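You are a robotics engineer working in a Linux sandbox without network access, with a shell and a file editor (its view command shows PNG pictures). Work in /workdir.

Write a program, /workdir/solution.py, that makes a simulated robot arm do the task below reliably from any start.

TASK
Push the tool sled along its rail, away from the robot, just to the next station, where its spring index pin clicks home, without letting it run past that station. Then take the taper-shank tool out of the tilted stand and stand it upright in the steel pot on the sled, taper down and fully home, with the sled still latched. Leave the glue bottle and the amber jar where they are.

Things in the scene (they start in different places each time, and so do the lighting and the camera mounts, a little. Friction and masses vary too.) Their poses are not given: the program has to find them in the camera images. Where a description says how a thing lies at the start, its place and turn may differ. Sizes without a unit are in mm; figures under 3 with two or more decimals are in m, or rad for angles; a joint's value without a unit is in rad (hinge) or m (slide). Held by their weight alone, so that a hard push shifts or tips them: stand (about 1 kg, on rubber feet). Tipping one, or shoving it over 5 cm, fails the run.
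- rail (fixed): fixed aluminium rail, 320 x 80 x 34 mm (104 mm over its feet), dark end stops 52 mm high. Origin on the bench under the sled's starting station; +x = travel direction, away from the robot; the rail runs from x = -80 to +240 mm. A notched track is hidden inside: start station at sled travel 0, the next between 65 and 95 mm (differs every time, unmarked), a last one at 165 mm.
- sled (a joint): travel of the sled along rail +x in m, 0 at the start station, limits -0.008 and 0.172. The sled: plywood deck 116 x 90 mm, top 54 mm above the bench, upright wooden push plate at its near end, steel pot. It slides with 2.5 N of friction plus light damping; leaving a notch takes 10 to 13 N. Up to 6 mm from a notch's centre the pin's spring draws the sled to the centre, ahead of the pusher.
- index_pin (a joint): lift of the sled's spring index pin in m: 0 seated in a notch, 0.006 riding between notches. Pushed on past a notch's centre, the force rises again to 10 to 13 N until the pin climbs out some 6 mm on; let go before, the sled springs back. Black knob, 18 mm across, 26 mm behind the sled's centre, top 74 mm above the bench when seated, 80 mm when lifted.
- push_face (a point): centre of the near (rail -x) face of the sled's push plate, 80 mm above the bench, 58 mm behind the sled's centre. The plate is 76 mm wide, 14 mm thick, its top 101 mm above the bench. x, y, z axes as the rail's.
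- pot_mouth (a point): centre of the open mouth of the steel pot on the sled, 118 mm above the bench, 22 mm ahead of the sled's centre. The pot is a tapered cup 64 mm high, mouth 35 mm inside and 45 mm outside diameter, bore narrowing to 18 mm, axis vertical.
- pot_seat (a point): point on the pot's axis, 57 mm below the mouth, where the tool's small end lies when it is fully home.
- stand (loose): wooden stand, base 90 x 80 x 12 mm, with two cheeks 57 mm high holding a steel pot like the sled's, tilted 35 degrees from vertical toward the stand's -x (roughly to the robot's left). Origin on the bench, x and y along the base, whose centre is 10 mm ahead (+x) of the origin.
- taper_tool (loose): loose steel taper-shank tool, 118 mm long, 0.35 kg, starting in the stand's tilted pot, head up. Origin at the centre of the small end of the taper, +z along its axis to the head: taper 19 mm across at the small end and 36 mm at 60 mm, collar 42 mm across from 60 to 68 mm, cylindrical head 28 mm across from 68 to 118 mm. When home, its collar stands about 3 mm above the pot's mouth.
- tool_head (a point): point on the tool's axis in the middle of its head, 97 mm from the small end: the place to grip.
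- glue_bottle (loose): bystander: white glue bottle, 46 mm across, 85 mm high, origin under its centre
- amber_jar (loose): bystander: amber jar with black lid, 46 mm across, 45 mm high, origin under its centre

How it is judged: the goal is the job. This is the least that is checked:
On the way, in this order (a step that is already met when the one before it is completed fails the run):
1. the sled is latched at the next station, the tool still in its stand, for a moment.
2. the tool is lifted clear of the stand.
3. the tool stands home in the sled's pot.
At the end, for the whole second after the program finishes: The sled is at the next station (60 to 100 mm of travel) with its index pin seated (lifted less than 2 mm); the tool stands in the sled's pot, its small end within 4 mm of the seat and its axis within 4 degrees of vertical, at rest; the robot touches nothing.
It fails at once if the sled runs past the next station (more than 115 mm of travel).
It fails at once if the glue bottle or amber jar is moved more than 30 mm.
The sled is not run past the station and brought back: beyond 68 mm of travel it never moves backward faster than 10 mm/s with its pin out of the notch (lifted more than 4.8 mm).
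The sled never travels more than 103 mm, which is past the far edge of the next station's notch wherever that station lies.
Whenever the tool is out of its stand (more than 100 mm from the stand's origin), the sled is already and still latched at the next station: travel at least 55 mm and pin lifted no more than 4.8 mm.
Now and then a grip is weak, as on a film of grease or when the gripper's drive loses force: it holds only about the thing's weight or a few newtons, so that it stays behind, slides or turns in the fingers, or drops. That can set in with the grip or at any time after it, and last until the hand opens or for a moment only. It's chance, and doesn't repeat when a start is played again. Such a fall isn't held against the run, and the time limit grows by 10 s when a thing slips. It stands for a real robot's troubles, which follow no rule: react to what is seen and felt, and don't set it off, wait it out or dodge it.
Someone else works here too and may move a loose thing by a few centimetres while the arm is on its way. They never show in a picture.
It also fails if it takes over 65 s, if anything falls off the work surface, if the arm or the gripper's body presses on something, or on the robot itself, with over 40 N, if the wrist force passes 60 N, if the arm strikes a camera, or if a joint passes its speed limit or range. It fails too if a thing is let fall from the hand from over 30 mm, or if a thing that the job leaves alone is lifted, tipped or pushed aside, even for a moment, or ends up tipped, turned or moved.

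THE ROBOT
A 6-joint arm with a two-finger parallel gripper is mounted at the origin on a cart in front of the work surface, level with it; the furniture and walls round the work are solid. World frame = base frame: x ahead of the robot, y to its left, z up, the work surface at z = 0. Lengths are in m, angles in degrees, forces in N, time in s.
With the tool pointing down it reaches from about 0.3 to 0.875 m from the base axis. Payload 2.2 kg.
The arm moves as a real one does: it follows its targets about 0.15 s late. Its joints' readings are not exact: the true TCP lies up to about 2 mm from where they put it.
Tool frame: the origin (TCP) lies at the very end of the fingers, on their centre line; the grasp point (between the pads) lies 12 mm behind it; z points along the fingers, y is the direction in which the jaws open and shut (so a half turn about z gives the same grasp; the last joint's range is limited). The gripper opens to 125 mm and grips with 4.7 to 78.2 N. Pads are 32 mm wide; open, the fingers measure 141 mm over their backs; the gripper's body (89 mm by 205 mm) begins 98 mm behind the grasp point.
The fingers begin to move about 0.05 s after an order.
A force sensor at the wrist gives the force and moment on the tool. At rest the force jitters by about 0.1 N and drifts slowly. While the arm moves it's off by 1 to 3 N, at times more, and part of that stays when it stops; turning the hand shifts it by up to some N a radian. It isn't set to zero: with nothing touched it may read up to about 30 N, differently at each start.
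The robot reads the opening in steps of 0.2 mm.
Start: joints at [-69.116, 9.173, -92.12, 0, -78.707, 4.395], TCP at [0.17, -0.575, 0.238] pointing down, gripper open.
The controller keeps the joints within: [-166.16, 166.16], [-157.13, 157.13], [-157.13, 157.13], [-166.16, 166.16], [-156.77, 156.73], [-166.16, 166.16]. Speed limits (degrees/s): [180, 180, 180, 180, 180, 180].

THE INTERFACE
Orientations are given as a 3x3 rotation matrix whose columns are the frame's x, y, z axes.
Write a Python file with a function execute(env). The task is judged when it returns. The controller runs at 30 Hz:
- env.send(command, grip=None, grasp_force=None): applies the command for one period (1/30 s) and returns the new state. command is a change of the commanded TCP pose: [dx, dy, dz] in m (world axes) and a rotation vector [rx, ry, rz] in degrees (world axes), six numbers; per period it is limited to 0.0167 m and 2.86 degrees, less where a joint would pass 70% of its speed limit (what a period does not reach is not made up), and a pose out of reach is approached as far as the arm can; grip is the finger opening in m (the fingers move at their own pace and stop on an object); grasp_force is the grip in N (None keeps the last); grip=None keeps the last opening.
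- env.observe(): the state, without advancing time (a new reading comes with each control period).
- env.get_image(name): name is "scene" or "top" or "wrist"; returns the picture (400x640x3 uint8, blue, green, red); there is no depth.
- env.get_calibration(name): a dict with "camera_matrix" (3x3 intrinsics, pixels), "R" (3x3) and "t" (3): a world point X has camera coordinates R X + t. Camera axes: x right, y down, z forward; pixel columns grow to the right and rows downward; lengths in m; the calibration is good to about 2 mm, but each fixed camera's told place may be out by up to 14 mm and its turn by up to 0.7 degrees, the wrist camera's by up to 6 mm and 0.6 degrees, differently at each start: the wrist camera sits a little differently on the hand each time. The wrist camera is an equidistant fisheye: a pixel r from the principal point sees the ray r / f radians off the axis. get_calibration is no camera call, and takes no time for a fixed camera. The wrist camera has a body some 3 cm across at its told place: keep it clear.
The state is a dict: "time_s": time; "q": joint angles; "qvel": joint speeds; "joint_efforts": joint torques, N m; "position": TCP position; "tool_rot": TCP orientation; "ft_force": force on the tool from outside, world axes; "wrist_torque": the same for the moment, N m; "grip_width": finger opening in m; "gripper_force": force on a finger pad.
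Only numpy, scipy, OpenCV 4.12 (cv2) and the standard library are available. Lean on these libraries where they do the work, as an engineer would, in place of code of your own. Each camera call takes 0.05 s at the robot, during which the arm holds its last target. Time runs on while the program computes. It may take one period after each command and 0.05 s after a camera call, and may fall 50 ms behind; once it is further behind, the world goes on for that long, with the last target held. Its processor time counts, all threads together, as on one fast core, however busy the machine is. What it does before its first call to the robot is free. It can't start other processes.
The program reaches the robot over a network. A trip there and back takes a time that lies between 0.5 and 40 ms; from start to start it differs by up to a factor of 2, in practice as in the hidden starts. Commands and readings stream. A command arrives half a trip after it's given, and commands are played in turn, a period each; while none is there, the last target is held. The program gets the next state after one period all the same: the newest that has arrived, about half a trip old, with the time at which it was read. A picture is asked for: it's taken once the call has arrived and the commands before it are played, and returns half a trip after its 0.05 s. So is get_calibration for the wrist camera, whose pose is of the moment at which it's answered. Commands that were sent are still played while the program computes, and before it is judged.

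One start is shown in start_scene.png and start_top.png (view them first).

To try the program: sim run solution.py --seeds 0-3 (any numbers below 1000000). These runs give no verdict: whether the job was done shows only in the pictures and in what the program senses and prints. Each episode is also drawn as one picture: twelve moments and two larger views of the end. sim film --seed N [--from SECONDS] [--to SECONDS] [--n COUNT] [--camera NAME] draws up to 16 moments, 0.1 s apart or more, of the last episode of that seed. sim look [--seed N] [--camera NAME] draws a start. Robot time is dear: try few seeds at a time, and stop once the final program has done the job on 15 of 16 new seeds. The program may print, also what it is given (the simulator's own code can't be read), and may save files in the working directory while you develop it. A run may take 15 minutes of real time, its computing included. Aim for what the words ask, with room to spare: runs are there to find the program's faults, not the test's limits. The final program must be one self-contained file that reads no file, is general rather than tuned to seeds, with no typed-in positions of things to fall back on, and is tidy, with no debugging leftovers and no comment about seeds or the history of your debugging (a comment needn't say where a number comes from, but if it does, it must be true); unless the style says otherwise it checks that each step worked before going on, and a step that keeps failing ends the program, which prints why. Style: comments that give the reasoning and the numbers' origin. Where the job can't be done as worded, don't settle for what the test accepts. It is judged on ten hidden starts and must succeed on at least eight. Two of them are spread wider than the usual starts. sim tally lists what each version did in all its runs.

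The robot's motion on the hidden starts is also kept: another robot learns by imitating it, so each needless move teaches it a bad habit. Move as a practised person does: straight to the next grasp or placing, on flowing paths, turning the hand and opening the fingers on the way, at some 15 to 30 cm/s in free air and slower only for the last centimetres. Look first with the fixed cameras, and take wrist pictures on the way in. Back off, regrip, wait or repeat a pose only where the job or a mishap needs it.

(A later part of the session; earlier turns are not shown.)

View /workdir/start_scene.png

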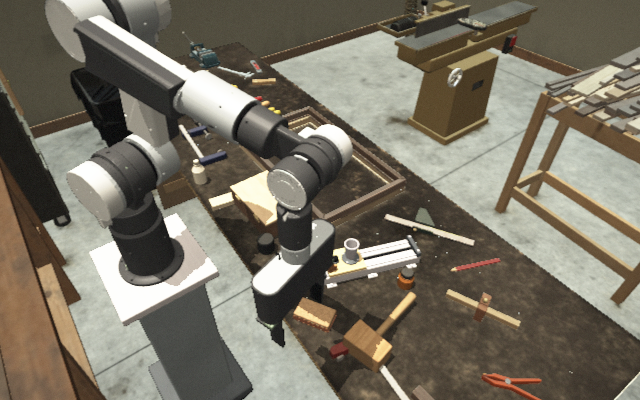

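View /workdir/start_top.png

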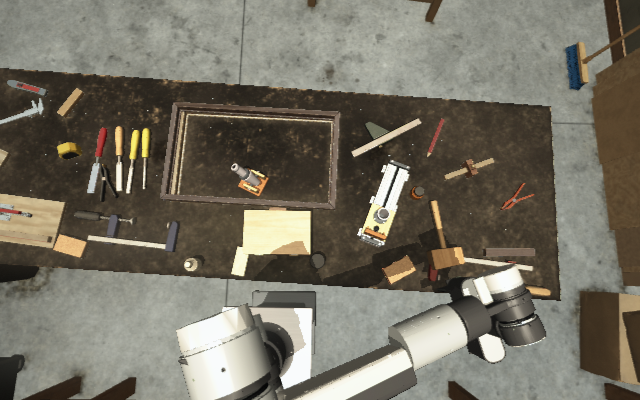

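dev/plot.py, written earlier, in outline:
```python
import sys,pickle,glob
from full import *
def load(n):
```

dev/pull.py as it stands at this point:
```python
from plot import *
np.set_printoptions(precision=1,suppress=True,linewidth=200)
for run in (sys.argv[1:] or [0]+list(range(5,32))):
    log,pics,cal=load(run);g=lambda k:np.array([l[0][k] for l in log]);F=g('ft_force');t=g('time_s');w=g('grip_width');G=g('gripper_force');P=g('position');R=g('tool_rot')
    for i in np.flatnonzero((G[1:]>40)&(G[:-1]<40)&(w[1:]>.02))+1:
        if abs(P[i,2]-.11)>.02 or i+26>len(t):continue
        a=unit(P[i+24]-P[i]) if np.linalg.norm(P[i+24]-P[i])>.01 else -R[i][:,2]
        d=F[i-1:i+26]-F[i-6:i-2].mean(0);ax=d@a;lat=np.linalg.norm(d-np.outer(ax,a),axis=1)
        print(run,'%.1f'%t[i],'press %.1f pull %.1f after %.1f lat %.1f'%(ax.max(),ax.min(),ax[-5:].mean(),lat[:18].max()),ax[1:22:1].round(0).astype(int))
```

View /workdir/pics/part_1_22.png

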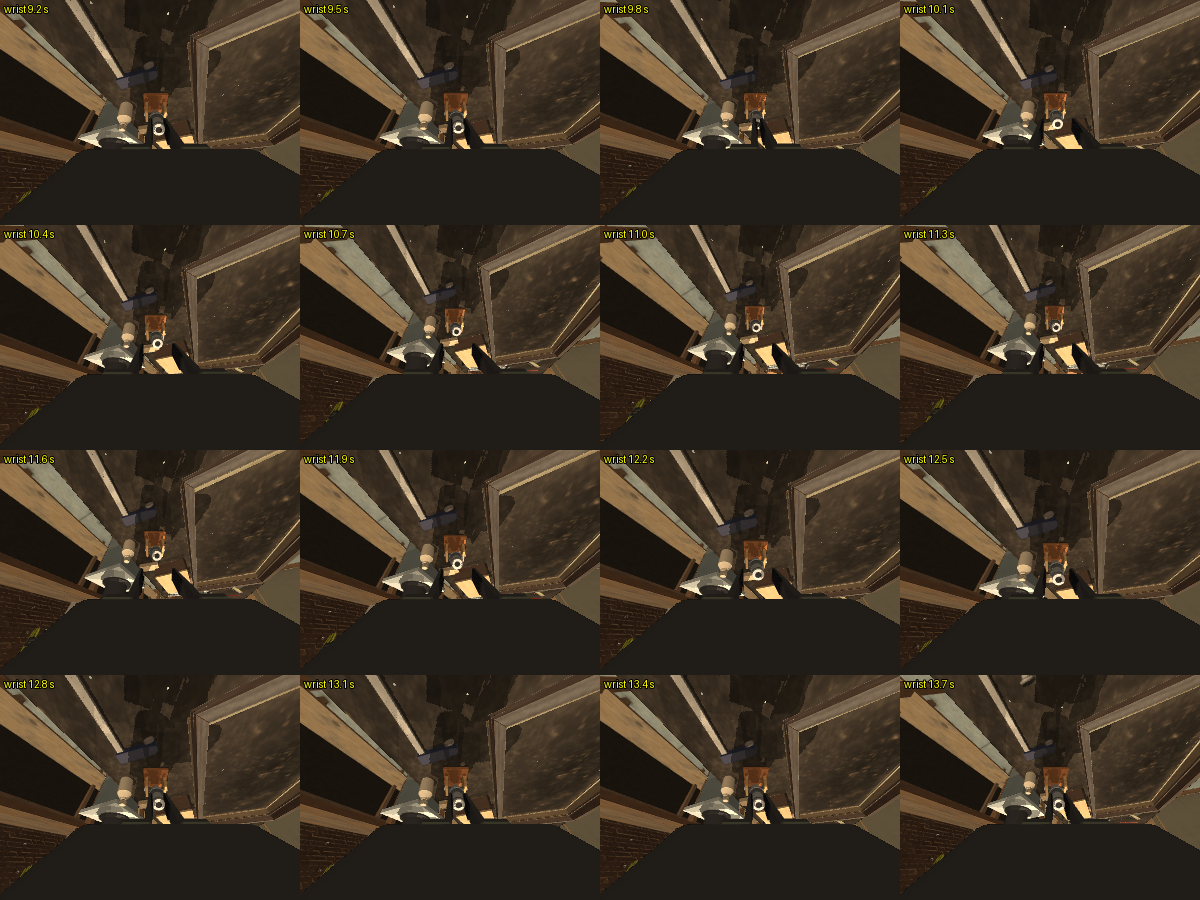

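```bash
cd /workdir && sed -n 135,205p dev/part_job.py; python3 - <<'E'
import sys;sys.path.insert(0,'dev')
from plot import *
np.set_printoptions(precision=1,suppress=True,linewidth=200)
for run,(a,b) in ((31,(8.7,10.2)),(31,(12.4,14.2))):
    log,pics,cal=load(run)
    for l in log:
        s=l[0]
        if a<s['time_s']<b: print('%.2f'%s['time_s'],s['position']*1e3,'w%.1f g%.1f'%(s['grip_width']*1e3,s['gripper_force']),s['ft_force'],s['wrist_torque']*10)
    print()
E
```

```bash
cd /workdir && python3 dev/pull.py
```

```text
        if not any(sightings):  # The top camera alone may be 3 cm out: too much to go down on.
            arm.arrive()
            if not self.see_sled(70 * MM):
                raise Failure("the wrist camera does not show the sled")
        # The top camera is out by much the same at the stand.
        self.stand = shifted(self.stand, difference(from_above, self.sled)[0])
        self.tool = self.stand @ STAND_SEAT
        travel = 0
        for _ in range(3):
            arm.move(lambda: self.pusher(-14 * MM), BRISK)
            pushed = self.push(travel)
            start = self.sled @ pose(-travel * X)
            self.sled, self.sled_model = start @ pose(pushed * X), sled_on_rail(pushed)
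            # Off the plate and up, which is also the way to the stand; look while leaving.
            arm.move(self.pusher(-12 * MM, 0.095), NEAR)
            arm.move(self.pusher(-12 * MM, CLEARANCE + 15 * MM), BRISK)
            seen = any(self.see_sled(20 * MM) for _ in range(3))
            travel = (np.linalg.inv(start) @ self.sled)[0, 3]
            print('pushed %.1f travel %.1f'%(pushed*1000,travel*1000)) #DBG
            if not seen or travel > 100 * MM:
                break
            if travel > 61 * MM:  # The notch that was felt lies where the next station can.
                return
        raise Failure("the sled could not be confirmed latched at the next station")

    def push(self, travel):
        """Push the sled on from `travel` until its pin finds the next notch.

        The click shows as the load vanishing, when the spring draws the sled ahead. Should that
        go unnoticed, the notch's far side soon resists. The load is taken from the wrist moment,
        which is several times steadier than the force. Returns how far the fingers got.
        """
        arm = self.arm
        rail_y, origin = self.sled[:3, 1], np.linalg.inv(self.pusher(-travel))
        lever = 0.25  # m; the moment per newton of push, as measured
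        unloaded, loads = deque(maxlen=4), []

        def felt_notch():
            where, moment = (origin @ arm.hand)[0, 3], arm.state["wrist_torque"] @ rail_y
            if where < travel - 4 * MM or not unloaded:
                unloaded.append(moment)
            load = (moment - np.median(unloaded)) / lever
            if load > 38:
                arm.recoil(-self.sled[:3, 0])
                raise Failure("the sled does not give way")
            if where > 35 * MM and (loads or load > 1.5):
                loads.append(load)
            if where < 52 * MM or not loads:
                return False
            sliding = np.median(loads[-30:])
            clicked = len(loads) > 6 and load < 0.4 * sliding
            if clicked or load > min(sliding, 6) + 4: print('click',clicked,np.round(loads[-8:],1)) #DBG
            return clicked or load > min(sliding, 6) + 4

        def lead(to, speed, height=76 * MM):
            return arm.move(self.pusher(to - travel, height), speed, felt_notch)

        # The arm dips as it bends under the load; rising 4 mm keeps it from bearing on the sled.
        # The click comes from 59 mm on. At SLOW, the arm's 0.15 s lag is then under 4 mm.
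        found = travel < 30 * MM and (lead(travel, 0.05, 72 * MM) or lead(travel + 16 * MM, 0.04)
                                      or lead(52 * MM, 0.07))
        found = found or lead(101 * MM, SLOW) or arm.wait(0.6, felt_notch)
        arm.watchers = []
        arm.halt()
        if not found:
            raise Failure("no notch was felt within the next station's range")
        return (origin @ arm.hand)[0, 3]

    # ---- picking the tool up

    def see_tool(self):
8.72 [413.3 269.2 116.6] w69.9 g0.0 [ -0.5  -8.  -14.3] [ 4.2 -6.6  1.8]
8.75 [413.2 269.3 115. ] w69.9 g0.0 [ -1.1  -7.5 -14.6] [ 4.2 -6.7  1.7]
8.78 [413.2 269.3 113.8] w69.9 g0.0 [ -0.8  -7.7 -14.4] [ 4.2 -6.6  1.8]
8.82 [413.2 269.4 112.9] w69.9 g0.0 [ -0.4  -7.7 -14.3] [ 4.  -6.6  1.7]
8.85 [413.3 269.5 112.3] w69.0 g0.0 [ -0.4  -7.8 -13.7] [ 3.9 -6.5  1.8]
8.88 [413.3 269.6 111.9] w64.0 g0.0 [ -0.6  -8.2 -13.6] [ 4.  -6.5  1.7]
8.92 [413.4 269.7 111.7] w56.9 g0.0 [ -0.5  -7.9 -13.9] [ 3.9 -6.5  1.7]
8.95 [413.5 269.8 111.6] w48.9 g0.0 [ -0.4  -7.8 -13.8] [ 3.8 -6.5  1.7]
8.98 [413.5 269.8 111.5] w40.2 g0.0 [ -0.2  -8.  -13.8] [ 3.9 -6.5  1.7]
9.02 [413.6 269.8 111.5] w31.1 g0.0 [ -0.5  -7.6 -13.8] [ 3.9 -6.5  1.7]
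9.05 [413.4 269.8 111.5] w27.0 g75.0 [ -0.9  -7.6 -12.9] [ 4.3 -5.4  0.7]
9.08 [413.4 269.8 111.5] w27.0 g75.0 [ -1.1  -7.8 -13.4] [ 3.8 -5.9  1.2]
9.12 [413.4 269.8 111.5] w27.0 g75.0 [ -0.9  -7.5 -13. ] [ 3.6 -5.9  1.2]
9.15 [413.4 269.8 111.4] w27.0 g75.0 [ -1.   -7.4 -13.1] [ 3.8 -5.7  1.1]
9.18 [413.4 269.8 111.4] w27.0 g75.0 [ -0.8  -7.4 -12.8] [ 3.8 -5.6  1.1]
9.22 [413.4 269.8 111.5] w27.0 g75.0 [ -0.7  -7.2 -12.3] [ 3.5 -5.6  1.1]
9.25 [413.3 269.8 111.5] w27.0 g66.5 [ -0.9  -7.  -12. ] [ 3.4 -4.5  1. ]
9.28 [413.3 269.9 111.4] w27.0 g61.0 [ -0.7  -7.6 -11.7] [ 2.5 -4.9  1.5]
9.32 [413.3 269.8 111.4] w27.0 g59.7 [ -0.9  -8.3 -13.3] [ 2.  -5.6  2.1]
9.35 [413.2 269.9 111.5] w27.0 g59.4 [ -0.6 -10.7 -16.8] [ 2.5 -8.1  3.1]
9.38 [413.2 270.  111.6] w27.0 g59.3 [ -0.8 -11.8 -19.3] [ 3.  -9.9  4.1]
9.42 [413.3 270.2 112.4] w27.0 g59.3 [ -0.4 -12.4 -20.2] [  3.1 -10.8   4.7]
9.45 [413.7 271.1 114. ] w27.0 g59.3 [ -0.  -12.1 -19.9] [  2.8 -10.8   4.7]
9.48 [414.3 272.5 116.4] w27.0 g59.3 [  0.3 -11.8 -19.5] [  2.5 -10.2   4.5]
9.52 [415.2 274.4 119.3] w27.0 g59.3 [  0.  -11.7 -19.4] [ 2.4 -9.5  4. ]
9.55 [416.2 276.6 122.6] w27.0 g59.3 [ -1.4 -11.2 -19.1] [ 2.3 -8.9  3.7]
9.72 [420.9 286.6 136.3] w19.5 g0.2 [ -1.4  -8.9 -13. ] [ 2.9 -5.9  1.7]
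9.76 [421.6 287.6 137.1] w9.7 g0.0 [ -0.2  -7.3 -13.3] [ 4.5 -7.   1.9]
9.79 [421.8 288.  137.8] w7.9 g0.0 [ -0.3  -7.8 -13.2] [ 3.8 -6.6  1.9]
9.82 [421.6 288.  138.1] w12.8 g0.0 [ -0.8  -7.7 -13. ] [ 3.9 -6.3  1.7]
9.86 [421.4 287.7 138. ] w19.9 g0.0 [ -0.8  -7.7 -13.4] [ 3.7 -6.6  1.8]
9.89 [421.2 287.4 137.8] w28.0 g0.0 [ -0.7  -7.9 -13.8] [ 3.7 -6.4  1.6]
9.93 [421.1 287.3 137.7] w36.6 g0.0 [ -0.4  -8.1 -14.3] [ 3.6 -6.7  1.7]
9.96 [421.1 287.4 137.7] w45.7 g0.0 [ -0.3  -7.8 -14. ] [ 3.9 -6.6  1.8]
9.99 [421.1 287.4 137.8] w54.8 g0.0 [ -0.2  -8.  -13.9] [ 3.7 -6.6  1.8]
10.03 [421.1 287.4 137.8] w62.3 g0.0 [ -0.2  -7.7 -13.8] [ 3.9 -6.5  1.7]
10.06 [421.  287.3 137.8] w66.2 g0.0 [ -0.2  -7.8 -13.8] [ 3.8 -6.5  1.7]
10.09 [421.  287.2 137.8] w68.2 g0.0 [ -0.1  -7.7 -14. ] [ 3.9 -6.7  1.8]
10.12 [420.9 287.1 137.9] w69.1 g0.0 [  0.   -7.6 -13.9] [ 3.9 -6.6  1.7]
10.16 [420.7 287.  138.1] w69.5 g0.0 [ -0.1  -7.4 -14. ] [ 4.  -6.7  1.7]
10.19 [420.4 286.8 138.4] w69.7 g0.0 [ -0.1  -7.2 -13.9] [ 4.1 -6.8  1.8]

12.41 [413.1 269.5 113. ] w69.9 g0.0 [ -1.   -8.2 -14.5] [ 4.1 -6.6  1.8]
12.44 [413.2 269.5 112.4] w69.0 g0.0 [ -0.7  -7.9 -13.9] [ 4.1 -6.7  1.8]
12.47 [413.3 269.5 112.1] w64.0 g0.0 [ -0.9  -8.  -14. ] [ 3.9 -6.6  1.6]
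12.51 [413.4 269.6 111.8] w56.9 g0.0 [ -0.8  -7.9 -13.7] [ 3.9 -6.6  1.8]
12.54 [413.4 269.7 111.7] w48.9 g0.0 [ -0.9  -7.8 -13.9] [ 3.8 -6.5  1.8]
12.57 [413.5 269.7 111.7] w40.2 g0.0 [ -0.7  -7.7 -13.5] [ 4.  -6.5  1.7]
12.61 [413.5 269.8 111.6] w31.1 g0.0 [ -0.5  -8.  -14. ] [ 3.8 -6.5  1.9]
12.64 [413.4 269.9 111.6] w27.0 g75.1 [ -1.   -7.4 -13.6] [ 4.3 -5.6  0.3]
12.68 [413.4 269.9 111.5] w27.0 g75.0 [ -0.9  -7.5 -13.3] [ 3.5 -6.8  1.1]
12.71 [413.3 269.9 111.6] w27.0 g75.0 [ -0.9  -7.2 -13.1] [ 3.6 -6.5  0.9]
12.74 [413.4 269.9 111.6] w27.0 g75.0 [ -0.9  -7.1 -12.9] [ 4.1 -6.2  0.7]
12.78 [413.3 269.9 111.5] w27.0 g75.0 [ -1.   -7.1 -12.8] [ 4.  -6.   0.5]
12.81 [413.3 269.9 111.6] w27.0 g75.0 [ -0.8  -6.9 -12.5] [ 3.6 -6.2  0.7]
12.84 [413.3 269.9 111.5] w27.0 g75.0 [ -0.9  -6.9 -12.5] [ 3.4 -6.1  0.7]
12.88 [413.4 269.9 111.5] w27.0 g75.0 [ -1.1  -6.8 -11.9] [ 3.5 -5.7  0.5]
12.91 [413.4 269.9 111.5] w27.0 g75.0 [ -1.3  -7.6 -13.1] [ 3.2 -6.   0.8]
12.94 [413.4 269.9 111.6] w27.0 g75.0 [ -1.4  -9.5 -16.6] [ 4.1 -8.1  1.9]
12.97 [413.4 269.9 111.6] w27.0 g75.0 [ -1.4 -11.7 -20.8] [  5.7 -11.2   3.3]
13.01 [413.5 270.4 111.7] w27.0 g75.0 [ -1.9 -12.4 -25.4] [ 10.8 -13.8   2.7]
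13.04 [413.9 271.8 112.1] w27.0 g75.0 [ -1.5 -11.2 -29.3] [ 18.3 -15.1   2.3]
13.07 [414.6 273.7 113.3] w27.0 g75.0 [ -2.2 -10.  -30.5] [ 24.5 -16.    1.6]
13.11 [415.6 276.3 115.5] w27.0 g75.0 [ -2.   -7.1 -31.9] [ 30.4 -17.3   0.7]
13.14 [416.9 279.  118.7] w27.0 g75.0 [ -1.2  -7.5 -31.4] [ 32.3 -18.5   0.7]
13.31 [421.8 287.2 135.6] w27.0 g75.0 [  0.4  -6.8 -24. ] [ 24.3 -17.3   2.4]
13.34 [421.9 287.8 136.2] w27.0 g75.0 [  0.1  -6.9 -27.2] [ 27.  -19.4   2.9]
13.38 [421.6 288.1 136.8] w27.0 g75.0 [ -0.7  -7.4 -29.8] [ 29.6 -19.    1.8]
13.41 [421.2 288.3 138.2] w27.0 g75.0 [ -1.5  -9.  -31.1] [ 29.1 -17.6   1.1]
13.44 [421.1 288.9 140.9] w27.0 g75.0 [ -2.5  -9.8 -29.8] [ 26.2 -16.4   1.2]
13.47 [421.5 290.  144.6] w27.0 g75.0 [ -2.5 -10.2 -29.3] [ 24.2 -15.1   1. ]
13.51 [422.5 291.8 149. ] w27.0 g75.0 [ -2.1  -9.6 -28.5] [ 24. -15.   1.]
13.54 [423.9 294.1 153.7] w27.0 g75.0 [ -1.3  -9.  -28.5] [ 25.3 -16.6   1.6]
13.57 [425.5 296.6 158.6] w27.0 g75.0 [  0.   -7.3 -27.9] [ 27.5 -18.2   2. ]
13.61 [426.8 298.8 163.5] w27.0 g75.0 [  1.3  -5.5 -28.4] [ 30.1 -19.9   2.5]
13.64 [427.6 300.3 168.7] w27.0 g75.0 [  0.7  -5.3 -28.7] [ 32.  -20.2   2. ]
13.68 [427.9 301.  174.3] w27.0 g75.0 [  1.3  -5.2 -28.7] [ 32.2 -19.1   1.2]
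13.71 [428.  300.7 180.3] w27.0 g75.0 [  0.5  -5.4 -27.5] [ 29.6 -18.7   1.7]
13.74 [427.7 299.8 186.4] w27.0 g75.0 [ -0.8  -4.6 -26.2] [ 27.4 -17.    1.3]
13.78 [427.5 298.2 192.3] w27.0 g75.0 [ -1.8  -3.3 -27.3] [ 28.2 -13.9  -0.7]
13.81 [427.8 295.8 197.8] w27.0 g75.0 [ -3.6  -2.8 -25.7] [ 28.7 -11.5  -2.4]
13.84 [428.9 292.4 202.7] w27.0 g75.0 [ -1.9  -2.6 -26.2] [ 28.6 -14.1  -0.9]
13.88 [430.2 288.  207.1] w27.0 g75.0 [  0.3  -3.  -25.7] [ 28.9 -18.4   1.4]
13.91 [431.2 282.2 210.9] w27.0 g75.0 [  2.2  -4.9 -24.9] [ 29.5 -19.7   1.8]
13.94 [431.6 275.4 214.1] w27.0 g75.0 [ -0.3  -4.7 -24.6] [ 27.1 -17.4   1.1]
13.97 [431.7 267.6 216.4] w27.0 g75.0 [ -0.   -6.9 -25.4] [ 24.6 -15.3   0.4]
14.01 [432.  259.3 218.2] w27.0 g75.0 [ -0.5  -6.8 -25.6] [ 22.9 -14.6   0.3]
14.04 [432.5 250.6 219.4] w27.0 g75.0 [ -1.3  -9.  -26.4] [ 22.5 -15.3   0.6]
14.07 [433.3 241.8 220.3] w27.0 g75.0 [ -0.9  -8.4 -27.7] [ 22.1 -16.6   1.2]
14.11 [434.1 232.9 221. ] w27.0 g75.0 [ -0.5  -7.  -26.7] [ 21.9 -17.4   1.5]
14.14 [434.9 224.  221.7] w27.0 g75.0 [ -0.1  -7.7 -26.7] [ 21.5 -17.9   1.7]
14.18 [435.4 215.1 222.3] w27.0 g75.0 [ -0.6  -7.6 -26.2] [ 21.1 -17.5   1.3]
```

```text
0 10.6 press 3.2 pull -7.6 after -5.3 lat 2.7 [ 0  1  1  1  1  2  2  3  3  2  1 -2 -5 -8 -7 -6 -5 -2 -2 -3 -4]
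5 8.2 press 1.0 pull -8.3 after -4.1 lat 3.0 [ 1  0  1  1  1  1  1  1  0 -4 -8 -8 -7 -5 -4 -5 -3 -2 -3 -5 -5]
6 8.5 press 1.4 pull -9.2 after -4.4 lat 3.2 [ 1  1  1  1  1  1  1  0 -1 -5 -9 -9 -7 -6 -5 -5 -3 -2 -3 -4 -4]
7 9.1 press 1.4 pull -7.4 after -3.7 lat 2.2 [ 1  0  1  1  1  1  1  1  0 -4 -7 -6 -4 -3 -4 -2 -1 -1 -2 -4 -4]
8 9.1 press 1.8 pull -7.3 after -3.6 lat 2.5 [ 1  1  2  1  2  2  2  2  0 -4 -7 -5 -4 -4 -4 -3 -3 -1 -2 -4 -5]
9 8.6 press 2.1 pull -7.7 after -3.2 lat 2.3 [ 2  1  1  1  1  2  2  2  0 -3 -8 -5 -6 -4 -3 -3 -1 -2 -3 -4 -5]
10 9.3 press 0.8 pull -3.3 after 0.3 lat 1.8 [ 1  0  0  1  1  1  1  1  0 -1 -3 -3 -3 -3 -2  0  0  0  1  0  0]
10 10.2 press 3.9 pull -9.1 after -4.2 lat 3.6 [ 0 -1 -1  1  2  4  4  4  3  3  1 -5 -9 -8 -7 -6 -5 -3 -2 -3 -4]
11 8.7 press 1.1 pull -6.1 after -2.8 lat 2.6 [ 1  0  1  1  1  1  1  1  0 -4 -6 -5 -4 -4 -3 -3 -2 -1 -2 -3 -3]
12 9.5 press 2.3 pull -6.4 after -1.9 lat 1.9 [ 1  1  1  1  1  1  2  2  0 -3 -6 -6 -5 -4 -3 -3  0 -1 -2 -3 -3]
13 9.3 press 1.0 pull -7.7 after -3.7 lat 2.0 [ 1  0  1  1  1  1  1  1  0 -4 -8 -6 -5 -4 -4 -3 -2 -2 -3 -4 -5]
14 9.0 press 2.2 pull -7.3 after -2.8 lat 1.9 [ 1  1  1  1  1  2  2  2  0 -3 -6 -7 -5 -5 -3 -1 -1 -1 -1 -3 -4]
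15 8.7 press 1.9 pull -8.4 after -3.8 lat 3.2 [ 2  1  1  1  1  1  1  0  0 -4 -8 -8 -6 -6 -4 -4 -2 -2 -3 -4 -5]
16 9.5 press 3.1 pull -7.2 after -3.8 lat 2.9 [ 1  1  1  1  2  2  3  3  2 -1 -5 -7 -6 -4 -4 -3  0 -1 -1 -4 -4]
17 9.2 press 1.5 pull -7.6 after -4.5 lat 2.5 [ 1  0  1  1  1  1  1  2  0 -4 -8 -7 -5 -5 -4 -3 -2 -2 -3 -4 -5]
18 10.0 press 1.9 pull -8.1 after -4.1 lat 2.5 [ 2  1  2  2  2  2  2  2  2 -2 -7 -8 -6 -4 -3 -4 -3 -2 -3 -4 -5]
19 9.2 press 1.5 pull -7.7 after -4.5 lat 2.6 [ 1  0  1  1  1  1  1  1  0 -4 -8 -7 -5 -5 -4 -3 -2 -2 -3 -4 -5]
20 9.6 press 1.9 pull -5.9 after -3.1 lat 2.1 [ 2  1  2  1  1  1  1  0 -1 -4 -6 -4 -3 -3 -3 -4  0 -1 -3 -4 -4]
21 8.6 press 2.6 pull -10.0 after -3.4 lat 2.7 [  2   1   2   2   3   2   2   1   0  -4  -8  -9 -10 -10 -10  -8  -2  -3  -3  -3  -4]
21 10.4 press -0.8 pull -2.4 after -1.6 lat 1.6 [-1 -2 -2 -2 -2 -2 -2 -2 -2 -2 -2 -2 -2 -2 -2 -2 -2 -2 -2 -2 -2]
21 11.3 press 0.7 pull -3.7 after 0.1 lat 0.8 [ 1  0  0  0  0  0  0  0  0 -3 -4 -3 -3 -2 -2 -3 -1  0  1  1  0]
21 12.7 press 1.2 pull -7.3 after -3.9 lat 3.4 [ 1  1  1  1  1  1  1  1  1 -2 -7 -7 -7 -5 -4 -4 -2 -3 -4 -5 -4]
22 9.8 press 1.7 pull -8.6 after -0.1 lat 2.0 [ 1  0  1  1  1  1  1  1  1 -2 -6 -8 -9 -8 -8 -8 -7  1  2  2  1]
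22 13.3 press 1.7 pull -7.6 after -4.5 lat 2.5 [ 2  1  1  1  1  1  1  0 -1 -4 -8 -6 -6 -6 -5 -4 -1 -2 -4 -6 -6]
23 9.3 press 2.3 pull -6.4 after -3.1 lat 2.5 [ 2  1  2  2  2  2  2  2  2 -1 -6 -6 -4 -3 -2 -2 -2 -2 -3 -4 -5]
24 8.9 press 1.4 pull -8.4 after -3.5 lat 2.5 [ 1  1  1  1  1  1  1  1  0 -4 -8 -7 -5 -4 -2 -3 -1 -3 -5 -5 -6]
25 8.9 press 1.6 pull -8.1 after -3.1 lat 2.8 [ 1  0  1  1  1  1  1  2  1 -3 -7 -8 -7 -5 -4 -4 -2 -2 -3 -4 -5]
26 9.2 press 1.4 pull -8.4 after -4.4 lat 2.7 [ 1  1  1  1  1  1  1  1  0 -4 -8 -8 -6 -6 -4 -3 -3 -2 -3 -4 -5]
27 9.0 press 1.7 pull -8.1 after -3.2 lat 2.9 [ 1  0  1  1  1  1  1  2  0 -4 -8 -7 -5 -4 -3 -3 -2 -2 -3 -4 -5]
28 8.2 press 1.2 pull -7.8 after -4.3 lat 2.9 [ 1  1  1  1  1  1  1  0 -1 -4 -7 -8 -6 -4 -4 -3 -2 -2 -3 -3 -4]
29 9.1 press 2.1 pull -6.2 after -2.7 lat 2.2 [ 1  1  1  1  1  1  2  2  1 -3 -6 -6 -5 -3 -3 -3 -1 -1 -2 -3 -3]
30 9.1 press 2.0 pull -7.7 after -2.9 lat 3.0 [ 1  1  1  1  1  1  2  2  0 -4 -8 -6 -5 -4 -4 -3 -2 -1 -3 -4 -5]
31 9.1 press 1.8 pull -7.6 after -0.1 lat 2.4 [ 1  0  1  1  1  1  2  2  0 -4 -7 -8 -7 -7 -6 -6  0  1  1  1  0]
31 12.6 press 2.1 pull -15.4 after -12.7 lat 9.8 [  0   1   1   1   1   2   2   2   1  -3  -8 -12 -15 -15 -15 -15  -8 -11 -13 -15 -15]
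```

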